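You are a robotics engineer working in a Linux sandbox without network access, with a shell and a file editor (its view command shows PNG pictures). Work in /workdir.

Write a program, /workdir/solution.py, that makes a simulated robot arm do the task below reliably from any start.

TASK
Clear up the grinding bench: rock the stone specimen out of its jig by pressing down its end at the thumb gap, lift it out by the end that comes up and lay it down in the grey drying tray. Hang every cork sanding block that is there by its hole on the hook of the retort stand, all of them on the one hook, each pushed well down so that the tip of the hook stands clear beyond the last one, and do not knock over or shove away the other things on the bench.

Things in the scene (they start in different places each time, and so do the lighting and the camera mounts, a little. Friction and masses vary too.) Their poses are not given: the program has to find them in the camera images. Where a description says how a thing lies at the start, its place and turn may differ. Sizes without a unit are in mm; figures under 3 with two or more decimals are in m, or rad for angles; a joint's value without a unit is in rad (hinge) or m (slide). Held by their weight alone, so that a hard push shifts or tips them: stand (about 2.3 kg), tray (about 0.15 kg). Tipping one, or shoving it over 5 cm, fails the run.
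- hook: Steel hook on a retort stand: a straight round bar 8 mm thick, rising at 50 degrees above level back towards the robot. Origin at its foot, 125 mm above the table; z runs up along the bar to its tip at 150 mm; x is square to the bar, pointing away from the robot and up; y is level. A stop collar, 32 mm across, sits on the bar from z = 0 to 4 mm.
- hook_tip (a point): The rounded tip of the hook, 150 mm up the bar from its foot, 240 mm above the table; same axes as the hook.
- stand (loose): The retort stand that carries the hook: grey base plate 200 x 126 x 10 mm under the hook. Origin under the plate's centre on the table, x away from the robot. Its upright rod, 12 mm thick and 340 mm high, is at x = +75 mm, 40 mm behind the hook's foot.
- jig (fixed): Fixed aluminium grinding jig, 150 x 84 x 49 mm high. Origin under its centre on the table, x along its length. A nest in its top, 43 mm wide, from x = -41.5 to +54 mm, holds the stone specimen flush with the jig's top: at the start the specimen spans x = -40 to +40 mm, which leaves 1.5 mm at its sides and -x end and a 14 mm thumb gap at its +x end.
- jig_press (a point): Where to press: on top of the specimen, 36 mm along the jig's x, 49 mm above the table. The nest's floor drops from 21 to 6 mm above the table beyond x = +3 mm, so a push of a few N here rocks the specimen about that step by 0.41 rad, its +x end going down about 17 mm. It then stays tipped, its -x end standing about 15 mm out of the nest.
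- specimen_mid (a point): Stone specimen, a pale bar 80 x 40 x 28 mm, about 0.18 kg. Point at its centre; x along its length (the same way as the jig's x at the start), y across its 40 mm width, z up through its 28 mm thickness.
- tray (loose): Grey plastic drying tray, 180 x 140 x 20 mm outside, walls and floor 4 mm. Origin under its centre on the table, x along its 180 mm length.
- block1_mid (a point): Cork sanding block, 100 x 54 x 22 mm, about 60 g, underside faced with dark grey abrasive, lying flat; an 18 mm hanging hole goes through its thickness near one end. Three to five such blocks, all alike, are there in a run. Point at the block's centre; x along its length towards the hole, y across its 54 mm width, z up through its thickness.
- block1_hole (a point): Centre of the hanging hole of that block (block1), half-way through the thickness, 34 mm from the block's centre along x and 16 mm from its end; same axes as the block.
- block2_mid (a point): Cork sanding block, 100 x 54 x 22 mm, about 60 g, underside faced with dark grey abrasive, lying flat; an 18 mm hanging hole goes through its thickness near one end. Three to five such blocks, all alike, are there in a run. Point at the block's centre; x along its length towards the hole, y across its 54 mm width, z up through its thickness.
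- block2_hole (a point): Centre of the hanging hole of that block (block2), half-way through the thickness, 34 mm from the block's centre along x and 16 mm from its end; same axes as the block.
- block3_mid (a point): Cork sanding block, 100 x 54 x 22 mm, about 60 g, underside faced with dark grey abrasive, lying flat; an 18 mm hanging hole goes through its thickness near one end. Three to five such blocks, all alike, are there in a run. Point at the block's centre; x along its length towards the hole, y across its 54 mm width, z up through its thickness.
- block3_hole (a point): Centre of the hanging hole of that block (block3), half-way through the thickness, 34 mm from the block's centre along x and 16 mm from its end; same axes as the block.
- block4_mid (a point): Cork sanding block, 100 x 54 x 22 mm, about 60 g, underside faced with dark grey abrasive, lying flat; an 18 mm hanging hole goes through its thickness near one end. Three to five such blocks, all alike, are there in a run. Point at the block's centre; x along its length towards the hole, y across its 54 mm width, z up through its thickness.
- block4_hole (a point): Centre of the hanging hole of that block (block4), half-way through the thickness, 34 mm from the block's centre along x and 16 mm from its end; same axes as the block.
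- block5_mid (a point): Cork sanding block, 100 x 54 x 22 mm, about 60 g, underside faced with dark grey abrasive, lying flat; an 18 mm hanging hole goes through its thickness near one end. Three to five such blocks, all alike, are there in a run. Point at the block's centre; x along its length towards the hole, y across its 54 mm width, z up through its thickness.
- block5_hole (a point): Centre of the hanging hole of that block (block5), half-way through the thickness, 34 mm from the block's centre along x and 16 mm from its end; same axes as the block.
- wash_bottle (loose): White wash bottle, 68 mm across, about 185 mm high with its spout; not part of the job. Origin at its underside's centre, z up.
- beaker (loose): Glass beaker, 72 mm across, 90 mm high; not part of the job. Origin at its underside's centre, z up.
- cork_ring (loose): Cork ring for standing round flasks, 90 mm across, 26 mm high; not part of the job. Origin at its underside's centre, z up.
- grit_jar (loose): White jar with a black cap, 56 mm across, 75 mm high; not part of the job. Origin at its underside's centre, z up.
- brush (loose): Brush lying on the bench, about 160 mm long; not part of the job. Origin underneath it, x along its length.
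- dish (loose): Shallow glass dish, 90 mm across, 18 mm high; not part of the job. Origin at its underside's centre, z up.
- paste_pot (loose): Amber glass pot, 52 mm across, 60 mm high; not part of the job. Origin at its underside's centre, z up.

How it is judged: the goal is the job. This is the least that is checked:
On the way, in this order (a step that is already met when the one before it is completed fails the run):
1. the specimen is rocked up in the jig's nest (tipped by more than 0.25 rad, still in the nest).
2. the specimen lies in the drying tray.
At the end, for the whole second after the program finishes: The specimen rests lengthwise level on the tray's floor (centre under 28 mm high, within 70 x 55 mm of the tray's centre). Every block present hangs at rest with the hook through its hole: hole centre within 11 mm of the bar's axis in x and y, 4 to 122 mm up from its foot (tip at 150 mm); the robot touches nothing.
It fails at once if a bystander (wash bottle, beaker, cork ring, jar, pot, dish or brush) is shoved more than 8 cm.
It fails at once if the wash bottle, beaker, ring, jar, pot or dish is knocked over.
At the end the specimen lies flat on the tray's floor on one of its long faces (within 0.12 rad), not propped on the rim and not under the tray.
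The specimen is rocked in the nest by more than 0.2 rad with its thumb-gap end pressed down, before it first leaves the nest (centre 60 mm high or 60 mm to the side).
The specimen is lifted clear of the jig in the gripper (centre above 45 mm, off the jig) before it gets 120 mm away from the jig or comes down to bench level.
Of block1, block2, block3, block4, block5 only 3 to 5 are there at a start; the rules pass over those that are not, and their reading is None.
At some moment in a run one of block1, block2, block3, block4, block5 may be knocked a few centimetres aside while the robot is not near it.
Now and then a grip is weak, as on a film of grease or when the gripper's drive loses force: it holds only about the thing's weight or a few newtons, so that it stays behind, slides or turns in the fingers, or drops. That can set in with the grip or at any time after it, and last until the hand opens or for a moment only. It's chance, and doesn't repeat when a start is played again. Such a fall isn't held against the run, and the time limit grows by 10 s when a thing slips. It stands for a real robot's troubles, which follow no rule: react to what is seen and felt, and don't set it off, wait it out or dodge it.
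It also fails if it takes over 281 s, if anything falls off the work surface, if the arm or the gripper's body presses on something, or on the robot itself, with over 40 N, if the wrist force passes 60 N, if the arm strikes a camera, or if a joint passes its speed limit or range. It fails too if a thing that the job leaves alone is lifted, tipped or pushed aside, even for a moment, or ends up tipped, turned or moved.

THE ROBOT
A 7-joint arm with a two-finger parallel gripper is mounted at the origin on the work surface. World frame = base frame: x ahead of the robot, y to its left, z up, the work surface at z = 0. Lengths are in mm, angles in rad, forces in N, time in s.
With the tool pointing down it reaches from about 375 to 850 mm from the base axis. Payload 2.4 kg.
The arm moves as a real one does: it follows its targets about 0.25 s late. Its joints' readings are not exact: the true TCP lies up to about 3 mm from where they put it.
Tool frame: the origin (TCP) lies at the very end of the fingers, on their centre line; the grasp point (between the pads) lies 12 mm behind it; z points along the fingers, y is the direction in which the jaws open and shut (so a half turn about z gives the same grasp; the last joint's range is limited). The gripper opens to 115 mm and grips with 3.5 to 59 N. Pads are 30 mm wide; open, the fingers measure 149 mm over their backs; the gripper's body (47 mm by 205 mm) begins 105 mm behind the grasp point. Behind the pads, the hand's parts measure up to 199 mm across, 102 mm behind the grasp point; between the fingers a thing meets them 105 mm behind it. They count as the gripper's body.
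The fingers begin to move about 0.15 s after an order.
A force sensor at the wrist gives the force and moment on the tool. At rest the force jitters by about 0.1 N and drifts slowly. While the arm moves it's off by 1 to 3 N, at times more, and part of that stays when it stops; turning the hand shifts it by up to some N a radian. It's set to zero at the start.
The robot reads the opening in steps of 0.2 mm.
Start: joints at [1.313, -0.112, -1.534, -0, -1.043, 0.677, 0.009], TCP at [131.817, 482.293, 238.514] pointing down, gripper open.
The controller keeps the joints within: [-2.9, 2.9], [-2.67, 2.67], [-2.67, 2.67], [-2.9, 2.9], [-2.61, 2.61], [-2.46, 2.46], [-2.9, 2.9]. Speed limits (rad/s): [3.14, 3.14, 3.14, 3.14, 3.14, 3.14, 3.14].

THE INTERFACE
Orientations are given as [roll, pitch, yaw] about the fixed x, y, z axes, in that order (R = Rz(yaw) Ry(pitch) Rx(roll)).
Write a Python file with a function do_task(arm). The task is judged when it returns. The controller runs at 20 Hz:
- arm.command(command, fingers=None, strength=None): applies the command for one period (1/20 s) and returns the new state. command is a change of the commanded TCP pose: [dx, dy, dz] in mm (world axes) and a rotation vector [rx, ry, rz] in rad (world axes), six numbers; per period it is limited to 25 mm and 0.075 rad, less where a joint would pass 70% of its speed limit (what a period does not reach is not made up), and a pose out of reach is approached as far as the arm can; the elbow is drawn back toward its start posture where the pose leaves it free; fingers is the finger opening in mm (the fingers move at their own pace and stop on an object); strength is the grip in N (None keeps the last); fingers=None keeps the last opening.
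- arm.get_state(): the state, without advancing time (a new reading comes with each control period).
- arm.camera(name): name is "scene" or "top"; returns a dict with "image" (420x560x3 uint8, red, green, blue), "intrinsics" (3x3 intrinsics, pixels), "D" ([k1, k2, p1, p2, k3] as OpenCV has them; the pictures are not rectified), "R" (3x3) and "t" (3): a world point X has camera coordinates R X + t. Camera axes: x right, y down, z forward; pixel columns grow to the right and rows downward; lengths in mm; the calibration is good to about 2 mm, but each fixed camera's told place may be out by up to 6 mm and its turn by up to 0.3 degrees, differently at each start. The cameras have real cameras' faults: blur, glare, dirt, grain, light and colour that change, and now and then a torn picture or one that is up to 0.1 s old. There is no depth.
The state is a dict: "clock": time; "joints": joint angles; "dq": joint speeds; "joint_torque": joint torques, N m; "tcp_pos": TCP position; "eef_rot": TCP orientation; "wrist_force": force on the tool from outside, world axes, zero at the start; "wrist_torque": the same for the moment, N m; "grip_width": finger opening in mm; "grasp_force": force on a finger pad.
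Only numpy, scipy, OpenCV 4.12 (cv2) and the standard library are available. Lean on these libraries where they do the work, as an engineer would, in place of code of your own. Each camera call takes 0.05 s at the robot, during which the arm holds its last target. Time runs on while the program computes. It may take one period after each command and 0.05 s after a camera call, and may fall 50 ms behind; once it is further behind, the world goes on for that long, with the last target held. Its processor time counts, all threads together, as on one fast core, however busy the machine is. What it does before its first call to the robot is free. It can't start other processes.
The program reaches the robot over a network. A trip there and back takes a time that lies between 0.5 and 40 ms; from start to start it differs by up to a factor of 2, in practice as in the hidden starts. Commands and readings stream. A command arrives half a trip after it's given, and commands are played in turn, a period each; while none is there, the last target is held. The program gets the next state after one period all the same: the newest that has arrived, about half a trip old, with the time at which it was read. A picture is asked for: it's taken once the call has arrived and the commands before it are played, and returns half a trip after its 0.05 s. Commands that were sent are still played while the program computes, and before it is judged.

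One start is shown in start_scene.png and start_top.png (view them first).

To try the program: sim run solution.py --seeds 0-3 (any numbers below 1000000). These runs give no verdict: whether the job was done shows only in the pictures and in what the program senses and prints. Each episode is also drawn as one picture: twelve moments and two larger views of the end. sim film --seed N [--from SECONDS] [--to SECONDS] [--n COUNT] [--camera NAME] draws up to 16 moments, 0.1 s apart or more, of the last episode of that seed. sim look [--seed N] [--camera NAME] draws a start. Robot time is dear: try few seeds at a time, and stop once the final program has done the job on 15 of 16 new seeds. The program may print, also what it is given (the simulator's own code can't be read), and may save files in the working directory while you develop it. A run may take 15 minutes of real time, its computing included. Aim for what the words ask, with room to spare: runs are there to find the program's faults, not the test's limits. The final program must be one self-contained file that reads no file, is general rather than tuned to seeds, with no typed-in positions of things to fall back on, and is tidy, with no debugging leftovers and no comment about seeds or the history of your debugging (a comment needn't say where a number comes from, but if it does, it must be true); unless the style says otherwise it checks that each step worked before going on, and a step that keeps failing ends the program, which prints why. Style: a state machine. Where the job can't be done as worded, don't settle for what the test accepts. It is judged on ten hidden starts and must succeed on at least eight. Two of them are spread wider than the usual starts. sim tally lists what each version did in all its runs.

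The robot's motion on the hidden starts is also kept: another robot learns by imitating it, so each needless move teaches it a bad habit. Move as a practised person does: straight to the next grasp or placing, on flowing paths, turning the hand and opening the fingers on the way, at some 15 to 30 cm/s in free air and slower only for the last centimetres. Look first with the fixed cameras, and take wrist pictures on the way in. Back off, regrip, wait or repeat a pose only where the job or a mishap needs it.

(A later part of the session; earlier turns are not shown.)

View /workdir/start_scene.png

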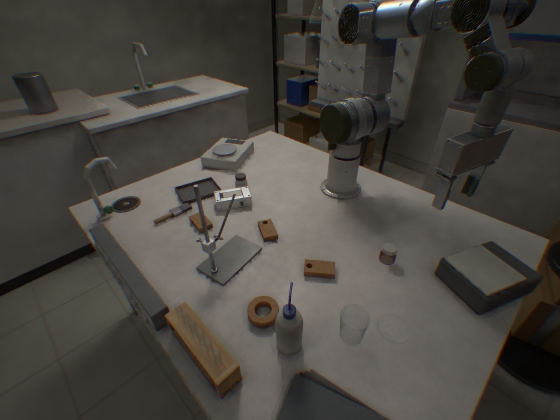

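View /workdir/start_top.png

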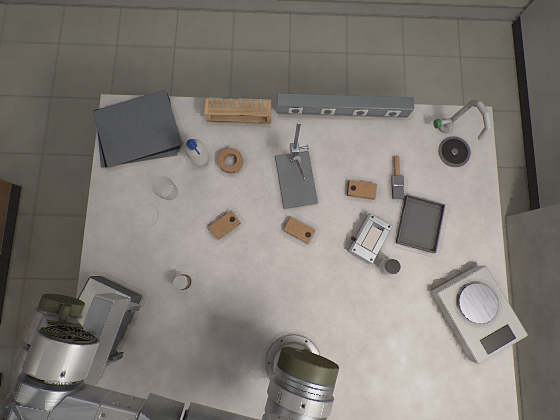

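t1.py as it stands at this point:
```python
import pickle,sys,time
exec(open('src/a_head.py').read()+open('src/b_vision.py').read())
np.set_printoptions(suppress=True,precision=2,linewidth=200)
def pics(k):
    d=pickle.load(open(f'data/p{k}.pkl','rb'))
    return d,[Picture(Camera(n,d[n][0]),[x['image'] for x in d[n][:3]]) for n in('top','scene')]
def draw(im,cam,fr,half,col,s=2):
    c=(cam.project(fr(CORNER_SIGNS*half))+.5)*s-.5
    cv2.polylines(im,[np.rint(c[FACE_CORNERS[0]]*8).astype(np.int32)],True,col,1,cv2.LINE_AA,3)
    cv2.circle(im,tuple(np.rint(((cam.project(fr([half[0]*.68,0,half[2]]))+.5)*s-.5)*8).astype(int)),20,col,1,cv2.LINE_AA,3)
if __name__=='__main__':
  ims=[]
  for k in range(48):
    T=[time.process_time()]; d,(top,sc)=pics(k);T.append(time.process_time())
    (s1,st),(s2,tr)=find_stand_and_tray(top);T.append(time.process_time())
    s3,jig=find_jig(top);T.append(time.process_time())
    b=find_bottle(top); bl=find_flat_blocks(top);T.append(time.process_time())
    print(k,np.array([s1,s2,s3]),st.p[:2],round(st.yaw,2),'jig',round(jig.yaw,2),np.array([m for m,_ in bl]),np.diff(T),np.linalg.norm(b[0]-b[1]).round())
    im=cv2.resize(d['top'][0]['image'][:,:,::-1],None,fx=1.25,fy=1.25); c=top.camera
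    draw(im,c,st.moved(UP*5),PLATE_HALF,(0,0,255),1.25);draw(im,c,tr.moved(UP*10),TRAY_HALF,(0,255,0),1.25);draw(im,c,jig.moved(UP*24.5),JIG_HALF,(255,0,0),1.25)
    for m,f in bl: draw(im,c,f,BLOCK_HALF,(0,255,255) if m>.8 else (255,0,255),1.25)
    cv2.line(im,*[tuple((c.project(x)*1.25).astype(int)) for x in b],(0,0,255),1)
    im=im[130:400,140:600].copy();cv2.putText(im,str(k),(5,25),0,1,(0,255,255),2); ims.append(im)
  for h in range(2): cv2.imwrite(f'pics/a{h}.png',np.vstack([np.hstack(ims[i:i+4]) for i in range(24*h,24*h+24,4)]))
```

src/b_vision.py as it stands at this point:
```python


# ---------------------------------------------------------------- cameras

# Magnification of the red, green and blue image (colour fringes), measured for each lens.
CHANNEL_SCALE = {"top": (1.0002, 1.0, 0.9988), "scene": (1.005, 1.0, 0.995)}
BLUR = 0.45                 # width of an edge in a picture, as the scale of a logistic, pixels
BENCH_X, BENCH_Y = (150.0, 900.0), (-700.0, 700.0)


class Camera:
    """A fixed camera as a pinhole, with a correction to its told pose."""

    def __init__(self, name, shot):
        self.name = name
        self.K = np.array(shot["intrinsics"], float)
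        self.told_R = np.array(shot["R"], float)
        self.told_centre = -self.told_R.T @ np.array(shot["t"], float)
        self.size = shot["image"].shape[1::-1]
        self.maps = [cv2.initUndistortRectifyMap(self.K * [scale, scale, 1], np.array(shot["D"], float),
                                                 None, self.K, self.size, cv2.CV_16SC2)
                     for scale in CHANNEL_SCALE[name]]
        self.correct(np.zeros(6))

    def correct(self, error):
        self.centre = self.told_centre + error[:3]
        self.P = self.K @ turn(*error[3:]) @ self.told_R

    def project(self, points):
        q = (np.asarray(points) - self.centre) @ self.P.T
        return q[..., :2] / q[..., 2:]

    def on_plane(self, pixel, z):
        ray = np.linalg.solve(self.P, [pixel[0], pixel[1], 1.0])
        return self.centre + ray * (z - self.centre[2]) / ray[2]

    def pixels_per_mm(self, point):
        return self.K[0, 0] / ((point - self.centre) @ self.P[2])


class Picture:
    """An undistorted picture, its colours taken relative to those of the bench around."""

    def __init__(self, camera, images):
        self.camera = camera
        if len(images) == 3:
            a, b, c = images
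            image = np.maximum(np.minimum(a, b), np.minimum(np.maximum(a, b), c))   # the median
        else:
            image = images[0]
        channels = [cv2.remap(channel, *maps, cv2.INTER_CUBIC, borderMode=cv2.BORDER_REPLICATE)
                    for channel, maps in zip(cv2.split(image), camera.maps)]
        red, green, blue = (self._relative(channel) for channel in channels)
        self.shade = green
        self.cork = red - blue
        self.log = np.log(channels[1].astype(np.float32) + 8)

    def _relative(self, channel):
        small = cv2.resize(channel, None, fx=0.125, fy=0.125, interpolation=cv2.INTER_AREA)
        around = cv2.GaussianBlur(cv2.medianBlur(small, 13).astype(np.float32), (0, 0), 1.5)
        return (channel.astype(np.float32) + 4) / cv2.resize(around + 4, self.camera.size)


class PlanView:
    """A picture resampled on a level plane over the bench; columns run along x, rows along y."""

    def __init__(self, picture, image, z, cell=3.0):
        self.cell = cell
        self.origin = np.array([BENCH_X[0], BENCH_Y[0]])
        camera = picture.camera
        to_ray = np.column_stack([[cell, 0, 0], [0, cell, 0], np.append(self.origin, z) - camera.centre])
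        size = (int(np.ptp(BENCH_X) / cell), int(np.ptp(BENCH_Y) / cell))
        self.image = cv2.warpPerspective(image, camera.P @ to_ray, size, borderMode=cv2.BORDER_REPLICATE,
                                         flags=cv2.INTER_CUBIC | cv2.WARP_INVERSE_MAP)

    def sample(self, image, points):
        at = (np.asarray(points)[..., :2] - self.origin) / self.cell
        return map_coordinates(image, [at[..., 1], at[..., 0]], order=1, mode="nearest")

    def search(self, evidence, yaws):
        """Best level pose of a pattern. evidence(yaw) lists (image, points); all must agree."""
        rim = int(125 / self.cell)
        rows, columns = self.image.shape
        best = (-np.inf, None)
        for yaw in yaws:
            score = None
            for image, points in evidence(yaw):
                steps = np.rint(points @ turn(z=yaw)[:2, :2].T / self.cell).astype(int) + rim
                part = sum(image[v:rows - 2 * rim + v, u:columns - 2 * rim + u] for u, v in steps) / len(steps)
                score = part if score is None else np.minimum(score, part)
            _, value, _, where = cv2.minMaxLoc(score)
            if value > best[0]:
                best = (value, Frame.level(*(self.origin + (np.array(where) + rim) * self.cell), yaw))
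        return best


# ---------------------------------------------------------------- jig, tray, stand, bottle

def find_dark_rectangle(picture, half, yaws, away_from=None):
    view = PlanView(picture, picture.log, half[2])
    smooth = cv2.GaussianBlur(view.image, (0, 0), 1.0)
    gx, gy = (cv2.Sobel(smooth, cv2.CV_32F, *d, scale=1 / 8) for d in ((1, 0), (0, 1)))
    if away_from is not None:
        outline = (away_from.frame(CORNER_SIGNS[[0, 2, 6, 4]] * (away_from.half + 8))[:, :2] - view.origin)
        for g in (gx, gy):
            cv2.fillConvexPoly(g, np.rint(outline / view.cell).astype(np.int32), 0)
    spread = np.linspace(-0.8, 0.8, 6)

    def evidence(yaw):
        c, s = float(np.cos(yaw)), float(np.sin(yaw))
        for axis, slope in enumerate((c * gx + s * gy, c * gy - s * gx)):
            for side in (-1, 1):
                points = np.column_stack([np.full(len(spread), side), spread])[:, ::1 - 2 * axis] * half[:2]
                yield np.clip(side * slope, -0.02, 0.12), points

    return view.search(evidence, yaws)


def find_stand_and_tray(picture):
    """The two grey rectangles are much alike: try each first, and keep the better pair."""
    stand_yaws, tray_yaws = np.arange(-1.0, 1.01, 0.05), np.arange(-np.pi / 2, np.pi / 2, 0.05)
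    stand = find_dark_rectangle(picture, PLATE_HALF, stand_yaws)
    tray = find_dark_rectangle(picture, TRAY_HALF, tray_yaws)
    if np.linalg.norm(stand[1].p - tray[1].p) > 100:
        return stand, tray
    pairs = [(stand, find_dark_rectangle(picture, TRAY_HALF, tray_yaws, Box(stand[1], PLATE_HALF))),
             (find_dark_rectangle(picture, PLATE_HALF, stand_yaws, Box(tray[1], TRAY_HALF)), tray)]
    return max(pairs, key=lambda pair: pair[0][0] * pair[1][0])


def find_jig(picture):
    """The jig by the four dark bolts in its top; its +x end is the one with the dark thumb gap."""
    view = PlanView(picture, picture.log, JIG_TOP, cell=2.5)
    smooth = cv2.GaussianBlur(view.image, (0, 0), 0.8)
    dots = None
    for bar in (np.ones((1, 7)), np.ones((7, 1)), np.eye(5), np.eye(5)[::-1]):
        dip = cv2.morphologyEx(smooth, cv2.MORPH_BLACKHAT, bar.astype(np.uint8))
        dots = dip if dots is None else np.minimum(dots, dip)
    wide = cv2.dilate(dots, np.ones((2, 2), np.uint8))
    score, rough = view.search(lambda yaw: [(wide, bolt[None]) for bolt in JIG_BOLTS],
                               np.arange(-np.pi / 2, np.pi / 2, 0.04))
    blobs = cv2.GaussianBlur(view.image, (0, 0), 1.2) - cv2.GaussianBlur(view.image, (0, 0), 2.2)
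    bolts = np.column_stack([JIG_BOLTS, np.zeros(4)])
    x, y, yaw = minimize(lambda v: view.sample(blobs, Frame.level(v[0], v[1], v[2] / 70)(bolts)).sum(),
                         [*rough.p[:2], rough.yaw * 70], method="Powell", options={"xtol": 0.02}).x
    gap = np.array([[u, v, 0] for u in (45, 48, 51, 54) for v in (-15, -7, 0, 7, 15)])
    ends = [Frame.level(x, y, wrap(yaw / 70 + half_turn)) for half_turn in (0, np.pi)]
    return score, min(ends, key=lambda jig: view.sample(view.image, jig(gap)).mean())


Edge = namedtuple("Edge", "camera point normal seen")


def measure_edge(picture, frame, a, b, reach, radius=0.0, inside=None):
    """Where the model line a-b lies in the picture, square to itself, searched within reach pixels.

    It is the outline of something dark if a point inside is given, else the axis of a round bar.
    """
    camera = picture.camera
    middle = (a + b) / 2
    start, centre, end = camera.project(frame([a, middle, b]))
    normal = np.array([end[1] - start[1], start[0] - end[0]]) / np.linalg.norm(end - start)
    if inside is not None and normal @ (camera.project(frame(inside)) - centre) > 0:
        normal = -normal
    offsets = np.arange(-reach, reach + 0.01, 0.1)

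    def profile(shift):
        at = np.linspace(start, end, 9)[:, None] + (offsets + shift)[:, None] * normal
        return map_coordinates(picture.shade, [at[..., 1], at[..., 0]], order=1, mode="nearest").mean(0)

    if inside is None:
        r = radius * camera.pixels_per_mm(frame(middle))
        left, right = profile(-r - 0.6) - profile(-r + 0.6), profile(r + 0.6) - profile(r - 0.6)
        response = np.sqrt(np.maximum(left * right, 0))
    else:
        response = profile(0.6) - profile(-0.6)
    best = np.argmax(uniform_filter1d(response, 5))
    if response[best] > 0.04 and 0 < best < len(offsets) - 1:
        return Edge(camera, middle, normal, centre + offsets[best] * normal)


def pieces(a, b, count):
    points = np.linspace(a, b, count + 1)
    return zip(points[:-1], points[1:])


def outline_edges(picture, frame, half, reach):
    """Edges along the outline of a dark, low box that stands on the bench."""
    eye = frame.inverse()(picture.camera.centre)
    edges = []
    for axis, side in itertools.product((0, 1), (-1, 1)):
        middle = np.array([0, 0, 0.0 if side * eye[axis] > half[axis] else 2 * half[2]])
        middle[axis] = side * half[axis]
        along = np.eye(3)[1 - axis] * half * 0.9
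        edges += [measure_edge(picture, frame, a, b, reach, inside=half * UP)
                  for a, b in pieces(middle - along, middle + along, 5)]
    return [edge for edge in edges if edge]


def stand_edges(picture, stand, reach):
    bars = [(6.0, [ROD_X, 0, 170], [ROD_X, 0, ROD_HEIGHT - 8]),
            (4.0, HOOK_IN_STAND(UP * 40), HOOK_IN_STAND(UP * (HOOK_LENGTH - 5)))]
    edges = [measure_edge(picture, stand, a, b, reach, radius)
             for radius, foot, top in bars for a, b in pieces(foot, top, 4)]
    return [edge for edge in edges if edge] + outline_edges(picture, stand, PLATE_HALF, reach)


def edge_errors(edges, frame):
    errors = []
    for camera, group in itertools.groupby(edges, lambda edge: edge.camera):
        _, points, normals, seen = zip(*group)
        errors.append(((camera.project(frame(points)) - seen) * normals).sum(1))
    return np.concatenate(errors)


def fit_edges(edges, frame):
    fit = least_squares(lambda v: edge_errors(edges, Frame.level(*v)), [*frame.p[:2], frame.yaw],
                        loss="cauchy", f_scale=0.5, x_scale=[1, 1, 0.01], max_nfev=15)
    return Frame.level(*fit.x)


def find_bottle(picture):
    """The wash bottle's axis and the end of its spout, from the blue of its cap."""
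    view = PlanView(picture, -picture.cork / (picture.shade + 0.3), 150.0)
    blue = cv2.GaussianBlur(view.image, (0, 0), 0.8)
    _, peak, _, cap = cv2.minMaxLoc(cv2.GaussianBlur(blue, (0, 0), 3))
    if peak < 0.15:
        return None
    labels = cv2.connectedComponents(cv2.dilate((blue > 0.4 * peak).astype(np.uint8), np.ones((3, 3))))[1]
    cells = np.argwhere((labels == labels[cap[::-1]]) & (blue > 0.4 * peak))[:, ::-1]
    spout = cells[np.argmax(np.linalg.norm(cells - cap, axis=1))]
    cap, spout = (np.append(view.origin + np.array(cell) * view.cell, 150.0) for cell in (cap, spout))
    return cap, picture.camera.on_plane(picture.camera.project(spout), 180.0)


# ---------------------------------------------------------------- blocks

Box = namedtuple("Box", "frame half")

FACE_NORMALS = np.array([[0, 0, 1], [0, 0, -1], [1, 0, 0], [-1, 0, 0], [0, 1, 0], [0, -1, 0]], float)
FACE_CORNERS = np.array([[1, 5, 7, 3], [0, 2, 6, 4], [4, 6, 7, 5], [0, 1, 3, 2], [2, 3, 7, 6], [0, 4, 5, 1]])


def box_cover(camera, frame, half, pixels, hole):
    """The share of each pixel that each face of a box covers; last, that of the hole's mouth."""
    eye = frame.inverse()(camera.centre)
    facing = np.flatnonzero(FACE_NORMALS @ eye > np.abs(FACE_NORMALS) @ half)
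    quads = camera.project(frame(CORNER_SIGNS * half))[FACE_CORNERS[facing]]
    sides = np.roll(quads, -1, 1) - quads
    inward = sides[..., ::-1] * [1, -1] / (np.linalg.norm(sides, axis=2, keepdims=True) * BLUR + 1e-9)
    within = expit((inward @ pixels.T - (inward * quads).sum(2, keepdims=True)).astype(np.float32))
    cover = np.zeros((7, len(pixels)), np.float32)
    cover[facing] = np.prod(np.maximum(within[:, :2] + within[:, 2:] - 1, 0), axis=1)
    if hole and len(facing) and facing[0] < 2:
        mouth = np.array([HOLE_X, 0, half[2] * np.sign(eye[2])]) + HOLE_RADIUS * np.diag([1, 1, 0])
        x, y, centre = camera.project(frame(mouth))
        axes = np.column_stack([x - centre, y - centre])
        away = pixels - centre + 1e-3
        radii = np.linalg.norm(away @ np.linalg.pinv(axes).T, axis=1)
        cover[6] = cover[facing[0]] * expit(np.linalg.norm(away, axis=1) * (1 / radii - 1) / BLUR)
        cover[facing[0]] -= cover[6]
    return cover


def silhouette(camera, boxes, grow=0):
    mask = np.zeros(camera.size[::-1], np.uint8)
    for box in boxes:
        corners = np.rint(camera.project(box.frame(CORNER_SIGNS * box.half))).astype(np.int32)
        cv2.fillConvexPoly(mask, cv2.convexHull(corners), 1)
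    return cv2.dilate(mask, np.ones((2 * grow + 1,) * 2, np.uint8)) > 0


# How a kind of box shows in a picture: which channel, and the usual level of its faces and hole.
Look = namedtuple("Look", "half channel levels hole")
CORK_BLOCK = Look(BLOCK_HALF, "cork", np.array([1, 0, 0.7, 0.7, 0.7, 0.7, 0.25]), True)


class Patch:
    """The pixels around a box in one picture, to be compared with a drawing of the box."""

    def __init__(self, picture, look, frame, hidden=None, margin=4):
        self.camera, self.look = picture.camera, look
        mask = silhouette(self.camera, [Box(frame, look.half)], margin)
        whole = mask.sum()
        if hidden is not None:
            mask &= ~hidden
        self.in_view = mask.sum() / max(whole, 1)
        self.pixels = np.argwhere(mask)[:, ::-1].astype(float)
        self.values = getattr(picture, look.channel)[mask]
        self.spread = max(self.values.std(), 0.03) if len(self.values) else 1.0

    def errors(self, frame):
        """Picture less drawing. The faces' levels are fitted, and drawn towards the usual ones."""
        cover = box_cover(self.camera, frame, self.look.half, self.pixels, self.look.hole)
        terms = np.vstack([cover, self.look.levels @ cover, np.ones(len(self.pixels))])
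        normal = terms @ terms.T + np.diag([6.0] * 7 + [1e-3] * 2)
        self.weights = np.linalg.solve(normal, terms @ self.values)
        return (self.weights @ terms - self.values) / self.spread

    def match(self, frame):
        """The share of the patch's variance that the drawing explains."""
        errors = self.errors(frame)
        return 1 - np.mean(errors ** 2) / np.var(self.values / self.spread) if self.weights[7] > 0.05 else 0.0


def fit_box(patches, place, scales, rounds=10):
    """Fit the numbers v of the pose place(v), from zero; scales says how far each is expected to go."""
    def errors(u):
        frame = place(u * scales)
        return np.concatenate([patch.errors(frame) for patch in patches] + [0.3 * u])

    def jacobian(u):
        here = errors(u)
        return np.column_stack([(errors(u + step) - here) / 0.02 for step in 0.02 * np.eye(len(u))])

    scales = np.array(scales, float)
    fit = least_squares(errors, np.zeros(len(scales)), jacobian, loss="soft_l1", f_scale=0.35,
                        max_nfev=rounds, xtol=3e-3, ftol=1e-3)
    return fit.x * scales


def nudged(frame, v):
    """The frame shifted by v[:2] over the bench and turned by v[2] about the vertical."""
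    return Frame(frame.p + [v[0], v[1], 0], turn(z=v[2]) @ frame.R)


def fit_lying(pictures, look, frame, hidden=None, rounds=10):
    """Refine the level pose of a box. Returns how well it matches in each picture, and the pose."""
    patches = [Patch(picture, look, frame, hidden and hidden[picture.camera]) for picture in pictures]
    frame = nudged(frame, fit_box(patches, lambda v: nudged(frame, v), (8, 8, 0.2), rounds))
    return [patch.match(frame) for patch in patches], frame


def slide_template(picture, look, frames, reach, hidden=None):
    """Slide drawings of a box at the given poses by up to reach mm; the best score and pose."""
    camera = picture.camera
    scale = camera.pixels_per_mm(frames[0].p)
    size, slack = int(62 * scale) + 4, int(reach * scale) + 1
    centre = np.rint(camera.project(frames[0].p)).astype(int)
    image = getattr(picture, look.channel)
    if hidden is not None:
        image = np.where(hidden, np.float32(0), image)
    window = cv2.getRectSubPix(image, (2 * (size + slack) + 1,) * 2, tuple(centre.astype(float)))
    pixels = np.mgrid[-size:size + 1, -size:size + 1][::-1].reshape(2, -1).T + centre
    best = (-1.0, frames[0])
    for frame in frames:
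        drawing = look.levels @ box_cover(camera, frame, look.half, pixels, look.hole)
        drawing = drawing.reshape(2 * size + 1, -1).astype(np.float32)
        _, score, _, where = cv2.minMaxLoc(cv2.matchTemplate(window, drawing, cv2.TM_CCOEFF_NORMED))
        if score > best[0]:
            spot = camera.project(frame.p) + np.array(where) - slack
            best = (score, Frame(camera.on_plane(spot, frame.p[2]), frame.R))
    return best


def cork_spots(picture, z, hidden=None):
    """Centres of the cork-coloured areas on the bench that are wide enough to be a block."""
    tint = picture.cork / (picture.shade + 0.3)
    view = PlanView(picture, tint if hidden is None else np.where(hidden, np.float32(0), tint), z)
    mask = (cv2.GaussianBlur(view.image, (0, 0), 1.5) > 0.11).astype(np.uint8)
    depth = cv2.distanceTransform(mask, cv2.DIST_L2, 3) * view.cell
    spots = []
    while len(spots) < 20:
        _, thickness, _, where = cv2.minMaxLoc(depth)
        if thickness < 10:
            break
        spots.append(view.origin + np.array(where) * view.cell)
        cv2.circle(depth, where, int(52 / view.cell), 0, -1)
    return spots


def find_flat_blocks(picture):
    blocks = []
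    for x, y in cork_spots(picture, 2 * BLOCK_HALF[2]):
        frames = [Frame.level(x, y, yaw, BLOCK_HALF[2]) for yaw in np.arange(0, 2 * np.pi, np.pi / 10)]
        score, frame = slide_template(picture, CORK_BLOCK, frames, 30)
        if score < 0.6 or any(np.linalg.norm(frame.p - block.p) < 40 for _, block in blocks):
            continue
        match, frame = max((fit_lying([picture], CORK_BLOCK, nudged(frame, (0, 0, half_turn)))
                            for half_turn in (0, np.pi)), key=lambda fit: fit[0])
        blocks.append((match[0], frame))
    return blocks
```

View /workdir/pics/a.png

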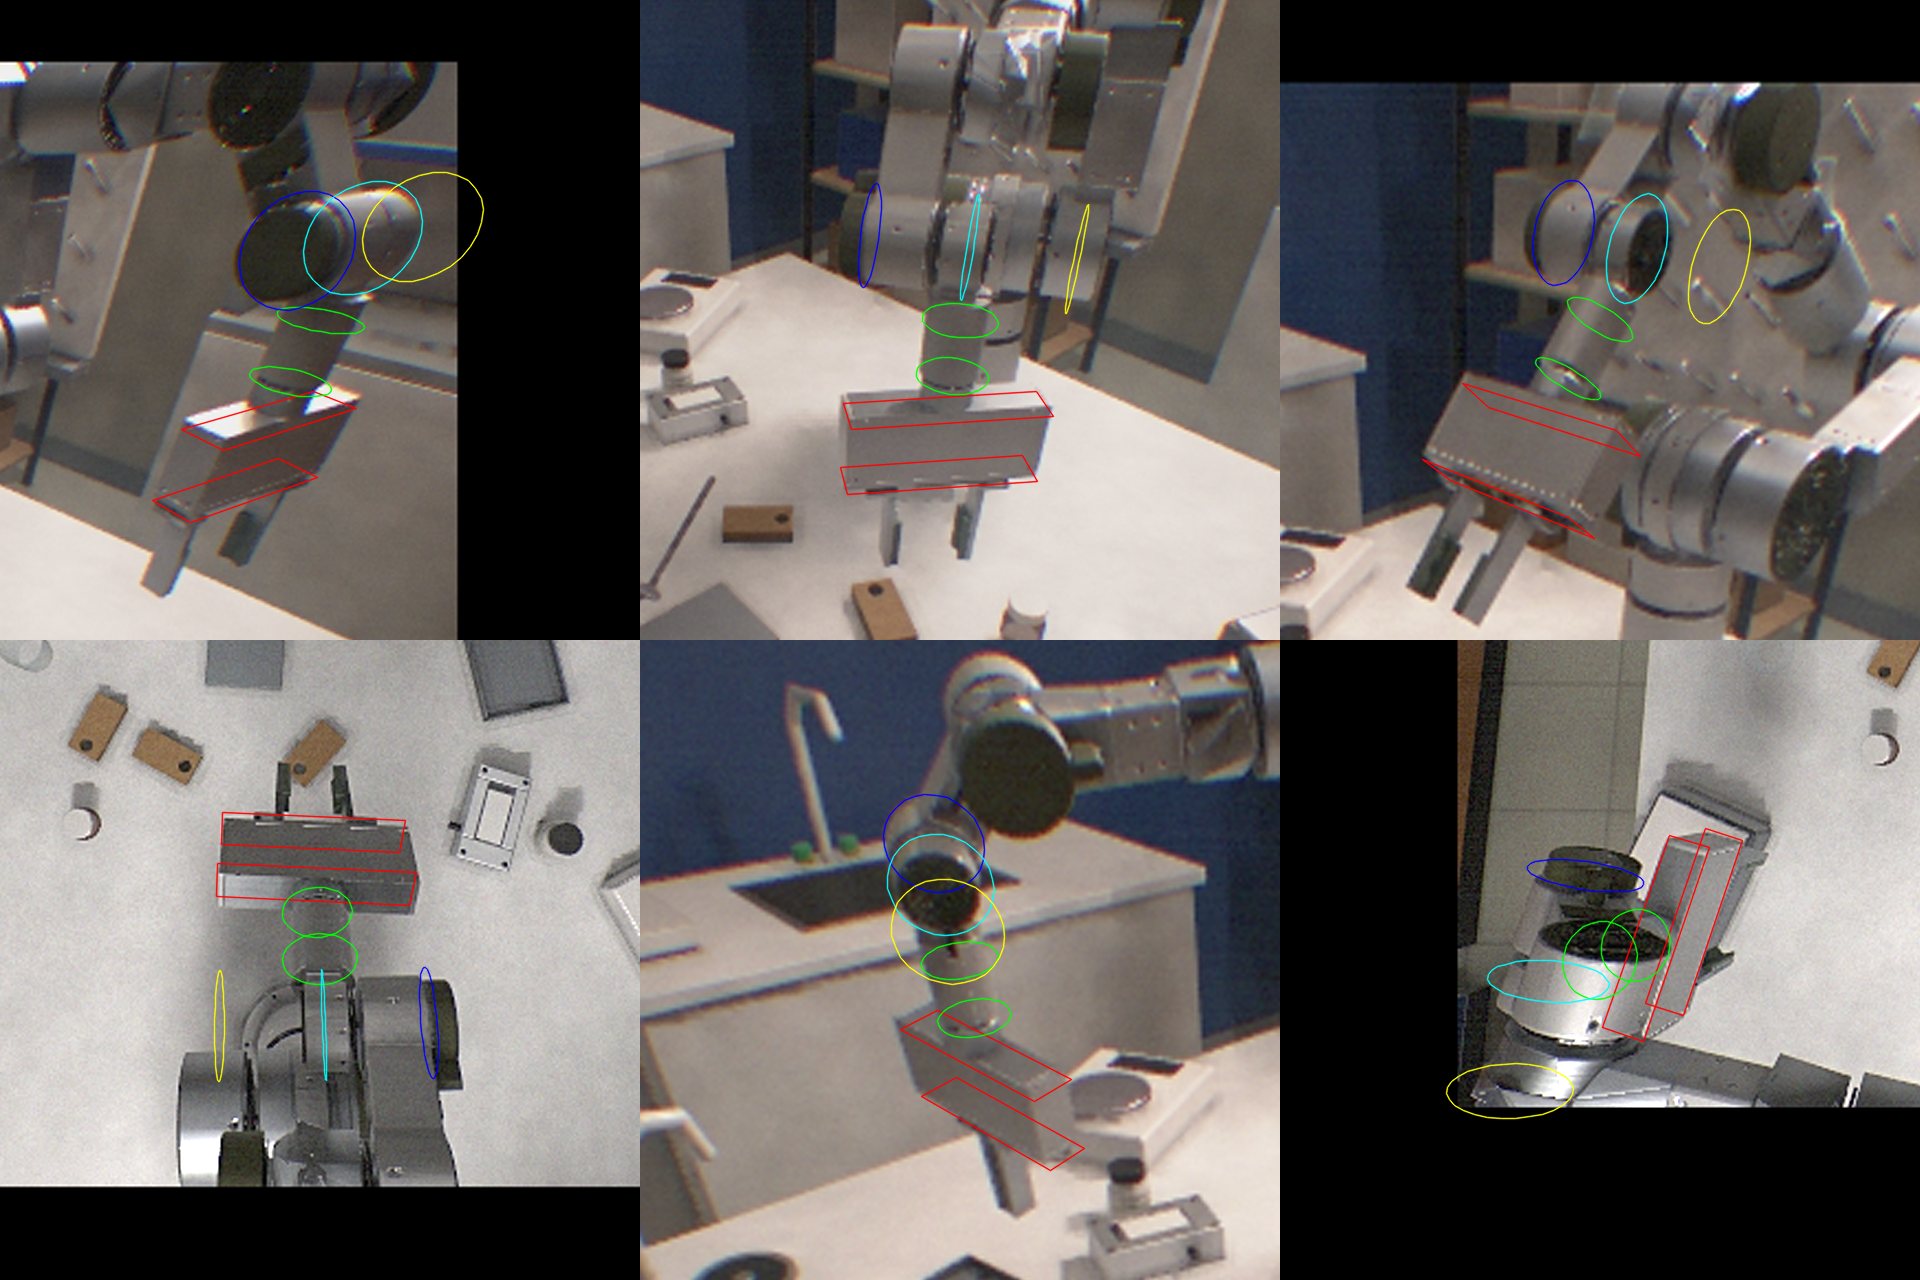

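```bash
cd /workdir; python3 - <<'E'
s=open('src/b_vision.py').read()
a=s.index("def find_dark_rectangle");b=s.index("def find_jig")
s=s[:a]+'''def find_dark_rectangle(picture, half, yaws, taken):
    """The best-looking dark rectangle of that size, apart from the boxes already taken."""
    view = PlanView(picture, picture.log, half[2])
    smooth = cv2.GaussianBlur(view.image, (0, 0), 1.0)
    gx, gy = (cv2.Sobel(smooth, cv2.CV_32F, *d, scale=1 / 8) for d in ((1, 0), (0, 1)))
    for box, slope in itertools.product(taken, (gx, gy)):
        outline = box.frame(CORNER_SIGNS[FACE_CORNERS[0]] * (box.half + 6))[:, :2] - view.origin
        cv2.fillConvexPoly(slope, np.rint(outline / view.cell).astype(np.int32), 0)
    spread = np.array([-0.85, -0.68, -0.5, 0.5, 0.68, 0.85])      # the clamp may hide a side's middle

    def evidence(yaw):
        c, s = float(np.cos(yaw)), float(np.sin(yaw))
        for axis, slope in enumerate((c * gx + s * gy, c * gy - s * gx)):
            for side in (-1, 1):
                points = np.column_stack([np.full(len(spread), side), spread])[:, ::1 - 2 * axis] * half[:2]
                yield np.clip(side * slope, -0.02, 0.1), points

    return view.search(evidence, yaws)[1]


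'''+s[b:]
s=s.replace('''            score = None
            for image, points in evidence(yaw):''','''            parts = []
            for image, points in evidence(yaw):''').replace('''                part = sum(image[v:rows - 2 * rim + v, u:columns - 2 * rim + u] for u, v in steps) / len(steps)
                score = part if score is None else np.minimum(score, part)
            _, value, _, where = cv2.minMaxLoc(score)''','''                parts.append(sum(image[v:rows - 2 * rim + v, u:columns - 2 * rim + u] for u, v in steps))
            _, value, _, where = cv2.minMaxLoc(0.75 * np.min(parts, 0) + 0.25 * np.mean(parts, 0))''').replace("all must agree","the weakest counts most")
s=s.replace('''def find_bottle(''','''def fit_outline(pictures, measure, frame):
    """Pull a level pose onto the edges that measure finds. Returns the count that agree, and the pose."""
    for reach in (4.0, 2.0):
        edges = [edge for picture in pictures for edge in measure(picture, frame, reach)]
        if len(edges) < 6:
            return 0, frame
        frame = fit_edges(edges, frame)
    return int((np.abs(edge_errors(edges, frame)) < 0.8).sum()), frame


def find_stand(pictures, taken):
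    """The stand is the dark rectangle with a rod and a hook above it; None if there is none."""
    tried = []
    for _ in range(4):
        plate = find_dark_rectangle(pictures[0], PLATE_HALF, np.arange(-1.0, 1.01, 0.05), taken)
        tried.append(fit_outline(pictures, stand_edges, plate))
        if tried[-1][0] >= 38:
            break
        taken = taken + [Box(plate, PLATE_HALF)]
    agree, stand = max(tried, key=lambda fit: fit[0])
    print('stand',[t[0] for t in tried],end=' ')  #DBG
    return stand if agree >= 26 else None


def find_tray(pictures, taken):
    tray = find_dark_rectangle(pictures[0], TRAY_HALF, np.arange(-np.pi / 2, np.pi / 2, 0.06), taken)
    agree, tray = fit_outline(pictures, lambda picture, frame, reach:
                              outline_edges(picture, frame, TRAY_HALF, reach), tray)
    print('tray',agree,end=' ')  #DBG
    return tray if agree >= 14 else None


def calibrate(pictures, sightings, stand=None):
    """Correct the cameras' poses so that both views agree on the blocks and on the stand.

    sightings: for each block, the pixel of its top's centre in each picture. Returns the stand's pose.
    """
    cameras = [picture.camera for picture in pictures]
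    doubt = np.tile([3.5] * 3 + [0.0025] * 3, 2)
    top = 2 * BLOCK_HALF[2]
    edges = [edge for picture in pictures for edge in stand_edges(picture, stand, 2.0)] if stand else []

    def errors(v):
        for camera, error in zip(cameras, (v[:12] * doubt).reshape(2, 6)):
            camera.correct(error)
        parts = [v[:12] * 0.5]
        parts += [(cameras[1].project(cameras[0].on_plane(a, top)) - b) / 0.8 for a, b in sightings]
        if edges:
            parts.append(edge_errors(edges, nudged(stand, v[12:] * [1, 1, 0.01])) / 1.0)
        return np.concatenate(parts)

    v = least_squares(errors, np.zeros(15 if edges else 12), loss="soft_l1", f_scale=0.6, max_nfev=8).x
    errors(v)
    if edges: print('cal',(v[:12]*doubt*np.tile([1,1,1,1000,1000,1000],2)).round(1),errors(v)[12:12+2*len(sightings)].round(1),np.median(np.abs(errors(v)[12+2*len(sightings):])).round(2),end=' ')  #DBG
    return nudged(stand, v[12:] * [1, 1, 0.01]) if edges else stand


def find_bottle(''')
s=s.replace('''        terms = np.vstack([cover, self.look.levels @ cover, np.ones(len(self.pixels))])
        normal = terms @ terms.T + np.diag([6.0] * 7 + [1e-3] * 2)''','''        usual = self.look.levels @ cover
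        terms = np.vstack([cover, usual, usual * self.ramps, np.ones(len(usual))])
        normal = terms @ terms.T + np.diag([6.0] * 7 + [1e-3, 8.0, 8.0, 1e-3])''')
s=s.replace('''        self.values = getattr''','''        self.ramps = (self.pixels - self.camera.project(frame.p)).T / 12       # glare fades a box unevenly
        self.values = getattr''')
a=s.index("def find_flat_blocks")
s=s[:a]+'''def spot_block(picture, place, reach, hidden=None):
    """The flat block that best fits one picture near a place: its match and its pose."""
    frames = [Frame.level(*place[:2], yaw, BLOCK_HALF[2]) for yaw in np.arange(0, np.pi, np.pi / 10)]
    score, frame = slide_template(picture, CORK_BLOCK, frames, reach, hidden and hidden[picture.camera])
    if score < 0.55:
        return 0.0, frame
    frame = fit_lying([picture], CORK_BLOCK._replace(hole=False), frame, hidden, rounds=5)[1]
    patch = Patch(picture, CORK_BLOCK, frame, hidden and hidden[picture.camera])
    frame = max((frame, nudged(frame, (0, 0, np.pi))), key=patch.match)
    match, frame = fit_lying([picture], CORK_BLOCK, frame, hidden, rounds=6)
    return match[0], frame


def find_flat_blocks(pictures):
    """Each block's (match, pose) in either picture, before the cameras have been made to agree."""
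    blocks = []
    for spot in cork_spots(pictures[0], 2 * BLOCK_HALF[2]):
        if np.hypot(*spot) > 850 or any(np.linalg.norm(spot - views[0][1].p[:2]) < 45 for views in blocks):
            continue
        views = [spot_block(pictures[0], spot, 30)]
        if views[0][0] < 0.4:
            continue
        frame = slide_template(pictures[1], CORK_BLOCK, [views[0][1]], 22)[1]
        match, frame = fit_lying(pictures[1:], CORK_BLOCK, frame)
        views.append((match[0], frame))
        print('%.2f/%.2f'%(views[0][0],views[1][0]),end=' ')  #DBG
        if max(views[0][0], views[1][0]) > 0.85:
            blocks.append(views)
    return blocks
'''
open('src/b_vision.py','w').write(s)
E
cat > t2.py <<'E'
from t1 import *
for k in range(48):
    T=[time.process_time()]; d,P=pics(k); print(k,end=': ')
    bl=find_flat_blocks(P);T.append(time.process_time())
    si=[[p.camera.project(f(UP*11)) for p,(m,f) in zip(P,v)] for v in bl if min(v[0][0],v[1][0])>.88]
    calibrate(P,si)
    s3,jig=find_jig(P[0])
    taken=[Box(jig,JIG_HALF)]+[Box(v[0][1],BLOCK_HALF) for v in bl]
    st=find_stand(P,taken);tr=find_tray(P,taken+[Box(st,PLATE_HALF)]);T.append(time.process_time())
    st=calibrate(P,si,st);T.append(time.process_time())
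    cap,sp=find_bottle(P[0])
    print(np.diff(T))
E
export OMP_NUM_THREADS=1 OPENBLAS_NUM_THREADS=1; python3 t2.py
```

```text
0: 0.99/0.90 0.98/0.93 0.76/0.95 stand [14, 53] tray 29 cal [-1.8 -0.2 -5.1  2.1  0.5  1.   1.8  0.2 -4.   0.8  0.4 -1.6] [ 0.1 -0.  -0.5  0.1] 0.21 [0.17 0.28 0.02]
1: 0.99/0.97 0.99/0.97 0.99/0.98 0.99/0.98 0.99/0.99 stand [50] tray 36 cal [ 2.  -1.9  0.4 -1.7 -3.5  0.1 -2.   1.9  4.2 -1.7 -0.5 -0.9] [ 0.1  0.1 -0.2  0.   0.1  0.1  0.1  0.1 -0.1 -0.1] 0.17 [0.24 0.17 0.03]
2: 0.97/0.98 0.98/0.98 0.98/0.98 0.99/0.98 stand [53] tray 35 cal [-2.5  0.6 -4.1  1.6  0.5  0.5  2.5 -0.6  3.8 -2.4  1.8 -1.7] [-0.   0.2 -0.   0.3 -0.   0.1 -0.3  0. ] 0.17 [0.2  0.2  0.03]
3: 0.97/0.96 0.99/0.98 0.99/0.98 0.99/0.98 0.98/0.70 stand [52] tray 35 cal [-0.1  0.8 -1.1 -0.2  2.   0.1  0.1 -0.8  0.8 -1.  -0.2  0.2] [-0.3 -0.3  0.   0.2  0.   0.1 -0.1 -0. ] 0.11 [0.27 0.19 0.03]
4: 0.99/0.78 0.99/0.96 0.99/0.95 0.99/0.97 0.99/0.98 0.74/0.00 stand [47] tray 34 cal [ 1.6  1.6 -0.3 -0.3  1.3  3.1 -1.6 -1.6 -5.7 -0.7 -2.1 -1.7] [-0.3  0.3  0.   0.3 -0.6 -0.3  0.2  0.2] 0.23 [0.32 0.19 0.03]
5: 0.99/0.97 0.99/0.97 0.99/0.86 0.98/0.97 stand [56] tray 36 cal [ 0.4 -0.7  1.9 -0.9  0.3  1.8 -0.4  0.7 -0.8  0.1 -1.5 -1.7] [ 0.8  0.4 -0.2  0.1 -0.3  0.3] 0.12 [0.23 0.2  0.03]
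6: 0.98/0.96 0.98/0.97 0.97/0.97 stand [55] tray 33 cal [ 1.9 -0.7  0.2 -1.1  2.4 -0.7 -1.9  0.7  0.  -1.2 -0.7  0.3] [-0.4 -0.1 -0.4 -0.1  0.1  0.1] 0.19 [0.17 0.2  0.02]
7: 0.99/0.90 0.99/0.97 0.99/0.98 0.99/0.97 0.99/0.74 stand [16, 53] tray 38 cal [ 0.1  0.4 -0.2  0.2  0.9 -1.7 -0.1 -0.4 -1.  -0.6  3.3 -0.5] [-0.4 -0.2 -0.7 -0.2 -0.1  0.3 -0.1 -0. ] 0.18 [0.28 0.28 0.03]
8: 0.98/0.90 0.99/0.98 0.99/0.97 stand [54] tray 32 cal [ 0.4  0.4 -0.7 -0.2 -0.9 -0.1 -0.4 -0.4  2.8 -1.1 -0.7  1.5] [-0.1  0.8  0.2  0.2 -0.2 -0.2] 0.15 [0.2  0.21 0.03]
9: 0.98/0.92 0.97/0.98 0.97/0.68 0.98/0.98 0.97/0.68 stand [54] tray 30 cal [-2.8  0.3 -1.   2.2  0.   1.   2.8 -0.3  1.1 -1.2  1.2 -2.1] [-0.2  0.1 -0.1  0.2 -0.1  0.2] 0.21 [0.28 0.19 0.03]
10: 0.99/0.85 0.99/0.97 0.99/0.65 0.99/0.85 stand [49] tray 30 cal [ 0.3  1.4 -0.7  0.1 -1.1  0.6 -0.3 -1.4  2.8 -2.3 -0.6  0.6] [0.4 0.5] 0.18 [0.25 0.21 0.02]
11: 0.99/0.98 0.99/0.53 0.99/0.97 0.97/0.96 stand [53] tray 31 cal [ 1.8 -0.8 -1.2 -0.4  0.1  0.1 -1.8  0.8 -0.3 -1.1 -1.4  0.2] [-0.  -0.3  0.1  0.  -0.2  0.1] 0.19 [0.27 0.2  0.03]
12: 0.99/0.97 0.99/0.99 0.99/0.98 stand [48] tray 32 cal [ 0.2  0.1 -2.9  0.6 -0.1  0.4 -0.2 -0.1  1.4 -1.  -2.1  2. ] [ 0.4  0.2  0.2 -0.  -0.2  0.1] 0.21 [0.23 0.2  0.03]
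13: 0.97/0.97 0.98/0.94 0.98/0.65 0.97/0.98 stand [49] tray 34 cal [-2.4 -0.6 -1.9  1.7 -0.4 -0.1  2.4  0.6  0.1 -0.3  0.4  0.4] [ 0.5  0.2 -1.1 -0.6  0.1  0.1] 0.14 [0.25 0.2  0.02]
14: 0.99/0.95 0.99/0.97 0.99/0.94 0.99/0.96 0.99/0.96 stand [53] tray 37 cal [ 1.3 -1.2 -1.1  0.1  0.6 -0.4 -1.3  1.2  1.2 -1.9  0.1 -0.9] [-0.1 -0.2 -0.   0.1  0.2 -0.1 -0.1 -0.  -0.5 -0. ] 0.25 [0.23 0.19 0.03]
15: 0.99/0.97 0.99/0.97 0.99/0.95 0.99/0.98 0.99/0.97 stand [52] tray 34 cal [-0.5 -1.4 -1.4  0.6 -0.6 -1.4  0.5  1.4  4.3 -1.8  1.   0.4] [ 0.   0.1 -0.4 -0.3 -0.1 -0.  -0.1 -0.1 -0.  -0.3] 0.18 [0.26 0.21 0.03]
16: 0.98/0.97 0.99/0.97 0.99/0.95 0.99/0.36 0.99/0.97 stand [54] tray 32 cal [ 0.3  0.5  0.1  0.1  0.4 -1.1 -0.3 -0.5  2.  -2.4  0.5  1.3] [-0.1 -0.1 -0.2 -0.  -0.2 -0.2 -0.2  0.1] 0.27 [0.27 0.19 0.03]
17: 0.99/0.97 0.98/0.96 0.99/0.91 0.99/0.92 0.99/0.97 stand [51] tray 37 cal [-0.6  0.1 -1.   1.3 -0.7  0.2  0.6 -0.1 -2.6  0.9  0.1 -0. ] [-0.1  0.1  0.  -0.1  0.2  0.1  0.5  0.1 -0.3 -0.1] 0.17 [0.31 0.21 0.03]
18: 0.99/0.97 0.99/0.91 0.99/0.99 0.99/0.61 stand [52] tray 38 cal [ 3.6 -1.6 -1.  -2.2 -0.7  0.7 -3.6  1.6  0.  -1.1 -2.7 -0.5] [ 0.3  0.1 -0.2  0.1 -0.2  0.1] 0.16 [0.21 0.18 0.03]
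19: 0.97/0.93 0.97/0.97 0.98/0.97 0.98/0.96 0.97/0.93 stand [56] tray 31 cal [ 1.2  2.3 -0.3 -0.4  2.4 -0.4 -1.2 -2.3  3.8 -4.2  0.9 -0.4] [ 0.  -0.  -0.1 -0.1 -0.2 -0.3 -0.1 -0.   0.  -0. ] 0.17 [0.31 0.21 0.04]
20: 0.99/0.79 0.99/0.96 0.99/0.94 0.99/0.97 stand [52] tray 32 cal [-0.1 -0.8 -1.1  0.6  2.4 -1.7  0.1  0.8  0.5 -0.6 -0.4  3. ] [-0.1 -0.2  0.2  0.1 -0.3 -0.4] 0.18 [0.27 0.2  0.03]
21: 0.99/0.78 0.99/0.95 0.99/0.96 stand [53] tray 36 cal [-1.8 -1.8 -2.4  2.  -3.3 -0.2  1.8  1.8 -0.2 -0.3  0.7 -0. ] [-0.2 -0.  -0.1 -0.1] 0.2 [0.19 0.2  0.02]
22: 0.99/0.97 0.99/0.83 0.99/0.83 stand [52] tray 30 cal [-1.9  1.5 -0.6  0.6  2.   1.   1.9 -1.5  1.5 -1.7  0.4 -0.9] [-0.6  0.2] 0.18 [0.22 0.18 0.02]
23: 0.99/0.79 0.99/0.84 0.99/0.98 0.99/0.98 0.98/0.98 stand [49] tray 37 cal [-1.2  2.1 -2.7  0.5  0.7  1.2  1.2 -2.1  0.3 -1.4  1.1 -2.1] [-0.1  0.1 -0.3  0.1 -0.3  0. ] 0.2 [0.24 0.2  0.03]
24: 0.99/0.98 0.99/0.97 0.99/0.98 0.99/0.98 stand [49] tray 34 cal [ 1.4 -1.3  1.7 -1.3 -2.2 -0.3 -1.4  1.3  0.8 -0.6 -1.2  1.1] [ 0.3  0.3  0.  -0.  -0.3 -0.1  0.3  0.3] 0.18 [0.26 0.19 0.03]
25: 0.99/0.93 0.98/0.89 0.98/0.97 stand [14, 55] tray 29 cal [ 1.3 -0.3  0.1 -0.4  0.4 -2.5 -1.3  0.3  1.2 -0.7  0.3  2.5] [-0.1  0.3  0.3 -0.7 -0.6 -0.1] 0.18 [0.24 0.26 0.02]
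26: 0.99/0.87 0.99/0.98 0.99/0.98 0.99/0.87 stand [53] tray 34 cal [ 2.9  1.8  0.2 -1.7 -0.2  1.4 -2.9 -1.8  2.3 -3.5 -0.5 -1.9] [-0.1  0.2 -0.7  0.2] 0.18 [0.28 0.18 0.03]
27: 0.99/0.98 0.99/0.98 0.99/0.89 0.99/0.97 0.99/0.90 stand [49] tray 31 cal [-0.3  0.6 -1.6  0.7  3.  -1.3  0.3 -0.6  1.4 -3.   1.1  0.6] [ 0.1 -0.2 -0.2 -0.1 -0.3  0.2 -0.2 -0.  -0.3 -0.1] 0.25 [0.26 0.19 0.03]
28: 0.98/0.97 0.99/0.97 0.99/0.98 0.98/0.71 stand [55] tray 32 cal [ 1.5  0.2 -2.6 -0.2  0.3 -1.3 -1.5 -0.2  1.3 -1.1  0.6  0.5] [ 0.  -0.3 -0.1  0.  -0.2 -0. ] 0.2 [0.23 0.18 0.03]
29: 0.99/0.93 0.99/0.38 0.99/0.79 stand [50] tray 35 cal [ 0.6 -1.6  2.7 -2.2  0.1 -0.8 -0.6  1.6  1.9 -0.9 -0.5  1. ] [-0.2 -0.4] 0.2 [0.21 0.18 0.02]
30: 0.99/0.97 0.99/0.97 0.99/0.97 stand [48] tray 30 cal [ 1.8  0.8  4.2 -1.2  0.9 -1.9 -1.8 -0.8  0.3 -0.5  0.6  1.4] [-0.2 -0.2 -0.  -0.2 -0.2 -0.3] 0.14 [0.19 0.19 0.02]
31: 0.98/0.88 0.98/0.99 0.97/0.98 0.97/0.98 0.98/0.88 stand [19, 14, 53] tray 32 cal [-1.6 -0.3 -1.9  2.9 -0.2  1.7  1.6  0.3 -3.1  1.  -1.1 -0.4] [ 0.1  0.4 -0.   0.3 -0.2  0.1 -0.2  0.1  0.1  0.4] 0.25 [0.25 0.34 0.03]
32: 0.99/0.76 0.98/0.98 0.99/0.97 0.98/0.98 0.46/0.57 stand [54] tray 37 cal [-0.8 -2.9 -0.4  0.3 -2.9  0.1  0.8  2.9 -1.8  1.2 -0.  -0.8] [-0.1  0.2  0.1  0.  -0.3  0.1] 0.12 [0.25 0.18 0.03]
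33: 0.99/0.91 0.99/0.98 0.99/0.96 0.99/0.00 0.99/0.81 0.99/0.00 stand [17, 12, 16, 9] 
Traceback (most recent call last):
  File "/workdir/t2.py", line 9, in <module>
    st=find_stand(P,taken);tr=find_tray(P,taken+[Box(st,PLATE_HALF)]);T.append(time.process_time())
                              ~~~~~~~~~^^^^^^^^^^^^^^^^^^^^^^^^^^^^^^
  File "<string>", line 307, in find_tray
  File "<string>", line 177, in find_dark_rectangle
TypeError: 'NoneType' object is not callable
```

```bash
cd /workdir; python3 - <<'E'
s=open('src/b_vision.py').read()
s=s.replace('''    for _ in range(4):
        plate = find_dark_rectangle(pictures[0], PLATE_HALF, np.arange(-1.0, 1.01, 0.05), taken)
        tried.append(fit_outline(pictures, stand_edges, plate))
        if tried[-1][0] >= 38:
            break
        taken = taken + [Box(plate, PLATE_HALF)]
''','''    for picture in pictures[::-1] * 3:
        plate = find_dark_rectangle(picture, PLATE_HALF, np.arange(-1.0, 1.01, 0.05), taken)
        tried.append(fit_outline(pictures, stand_edges, plate))
        if tried[-1][0] >= 40:
            break
        if tried[-1][0] < 26:
            taken = taken + [Box(plate, PLATE_HALF)]
''')
s=s.replace('''        if views[0][0] < 0.4:
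''','''        if views[0][0] < 0.4 or any(np.linalg.norm(views[0][1].p - other[0][1].p) < 45 for other in blocks):
''')
open('src/b_vision.py','w').write(s)
E
cat >> t2.py <<'E'
    c=P[1].camera; bl=cv2.GaussianBlur(-P[1].cork/(P[1].shade+.3),(0,0),2.5); bl[:150]=0; uv=np.array(cv2.minMaxLoc(bl)[3]); u0=P[0].camera.project(cap)
    zs=np.arange(100,200); print('   capz',zs[np.argmin([np.linalg.norm(c.project(P[0].camera.on_plane(u0,z))-uv) for z in zs])])
E
export OMP_NUM_THREADS=1 OPENBLAS_NUM_THREADS=1; python3 t2.py | sed 's/cal.*//' | paste - -
```

```text
0: 0.99/0.90 0.98/0.93 0.76/0.95 stand [13, 53] tray 29 	   capz 148
1: 0.99/0.97 0.99/0.97 0.99/0.98 0.99/0.98 0.99/0.99 stand [50] tray 36 	   capz 151
2: 0.97/0.98 0.98/0.98 0.98/0.98 0.99/0.98 stand [54] tray 35 	   capz 108
3: 0.97/0.96 0.99/0.98 0.99/0.98 0.99/0.98 0.98/0.70 stand [52] tray 35 	   capz 144
4: 0.99/0.78 0.99/0.96 0.99/0.95 0.99/0.97 0.99/0.98 0.74/0.00 stand [48] tray 34 	   capz 147
5: 0.99/0.97 0.99/0.97 0.99/0.86 0.98/0.97 stand [56] tray 36 	   capz 148
6: 0.98/0.96 0.98/0.97 0.97/0.97 stand [54] tray 33 	   capz 147
7: 0.99/0.90 0.99/0.97 0.99/0.98 0.99/0.97 0.99/0.74 stand [53] tray 38 	   capz 148
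8: 0.98/0.90 0.99/0.98 0.99/0.97 stand [54] tray 32 	   capz 144
9: 0.98/0.92 0.97/0.98 0.97/0.68 0.98/0.98 stand [54] tray 30 	   capz 145
10: 0.99/0.85 0.99/0.97 0.99/0.65 stand [49] tray 30 	   capz 150
11: 0.99/0.98 0.99/0.53 0.99/0.97 0.97/0.96 stand [54] tray 31 	   capz 143
12: 0.99/0.97 0.99/0.99 0.99/0.98 stand [11, 48] tray 32 	   capz 148
13: 0.97/0.97 0.98/0.94 0.98/0.65 0.97/0.98 stand [13, 49] tray 34 	   capz 147
14: 0.99/0.95 0.99/0.97 0.99/0.94 0.99/0.96 0.99/0.96 stand [53] tray 37 	   capz 150
15: 0.99/0.97 0.99/0.97 0.99/0.95 0.99/0.98 0.99/0.97 stand [52] tray 34 	   capz 147
16: 0.98/0.97 0.99/0.97 0.99/0.95 0.99/0.36 0.99/0.97 stand [54] tray 32 	   capz 142
17: 0.99/0.97 0.98/0.96 0.99/0.91 0.99/0.92 0.99/0.97 stand [8, 51] tray 37 	   capz 186
18: 0.99/0.97 0.99/0.91 0.99/0.99 0.99/0.61 stand [52] tray 38 	   capz 149
19: 0.97/0.93 0.97/0.97 0.98/0.97 0.98/0.96 stand [11, 56] tray 31 	   capz 147
20: 0.99/0.79 0.99/0.96 0.99/0.94 0.99/0.97 stand [14, 52] tray 32 	   capz 131
21: 0.99/0.78 0.99/0.95 0.99/0.96 stand [53] tray 36 	   capz 150
22: 0.99/0.97 0.99/0.83 0.99/0.83 stand [52] tray 30 	   capz 145
23: 0.99/0.79 0.99/0.84 0.99/0.98 0.99/0.98 0.98/0.98 stand [18, 49] tray 37 	   capz 147
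24: 0.99/0.98 0.99/0.97 0.99/0.98 stand [49] tray 33 	   capz 148
25: 0.99/0.93 0.98/0.89 0.98/0.97 stand [55] tray 29 	   capz 144
26: 0.99/0.87 0.99/0.98 0.99/0.98 stand [53] tray 34 	   capz 146
27: 0.99/0.98 0.99/0.98 0.99/0.89 0.99/0.97 0.99/0.90 stand [49] tray 31 	   capz 147
28: 0.98/0.97 0.99/0.97 0.99/0.98 0.98/0.71 stand [55] tray 32 	   capz 146
29: 0.99/0.93 0.99/0.38 0.99/0.79 stand [50] tray 35 	   capz 147
30: 0.99/0.97 0.99/0.97 0.99/0.97 stand [48] tray 30 	   capz 144
31: 0.98/0.88 0.98/0.99 0.97/0.98 0.97/0.98 stand [18, 53] tray 32 	   capz 150
32: 0.99/0.76 0.98/0.98 0.99/0.97 0.98/0.98 0.46/0.57 stand [12, 54] tray 37 	   capz 134
33: 0.99/0.91 0.99/0.98 0.99/0.96 0.99/0.00 0.99/0.81 stand [18, 16, 50] tray 37 	   capz 144
34: 0.99/0.89 0.99/0.97 0.99/0.98 0.99/0.98 stand [54] tray 32 	   capz 146
35: 0.99/0.88 0.99/0.91 0.99/0.66 0.99/0.98 stand [52] tray 33 	   capz 146
36: 0.99/0.84 0.99/0.97 0.99/0.97 0.99/0.63 stand [53] tray 38 	   capz 145
37: 0.98/0.97 0.97/0.97 0.99/0.98 0.99/0.98 0.99/0.87 stand [54] tray 34 	   capz 147
38: 0.99/0.97 0.99/0.62 0.99/0.96 0.99/0.21 0.99/0.96 stand [10, 50] tray 37 	   capz 145
39: 0.99/0.97 0.99/0.98 0.99/0.83 0.98/0.97 stand [52] tray 40 	   capz 147
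40: 0.99/0.88 0.99/0.75 0.99/0.98 0.99/0.98 0.99/0.99 stand [55] tray 34 	   capz 148
41: 0.99/0.96 0.99/0.99 0.99/0.98 0.99/0.98 0.98/0.96 stand [55] tray 36 	   capz 147
42: 0.99/0.97 0.99/0.95 0.99/0.96 0.99/0.80 stand [53] tray 39 	   capz 148
43: 0.99/0.60 0.99/0.98 0.99/0.97 0.99/0.98 stand [52] tray 28 	   capz 145
44: 0.98/0.63 0.99/0.95 0.99/0.96 stand [56] tray 37 	   capz 100
45: 0.99/0.97 0.99/0.80 0.99/0.97 0.99/0.97 0.99/0.98 stand [50] tray 35 	   capz 144
46: 0.99/0.97 0.99/0.96 0.99/0.74 stand [52] tray 38 	   capz 145
47: 0.99/0.98 0.99/0.98 0.99/0.98 stand [51] tray 29 	   capz 147
```

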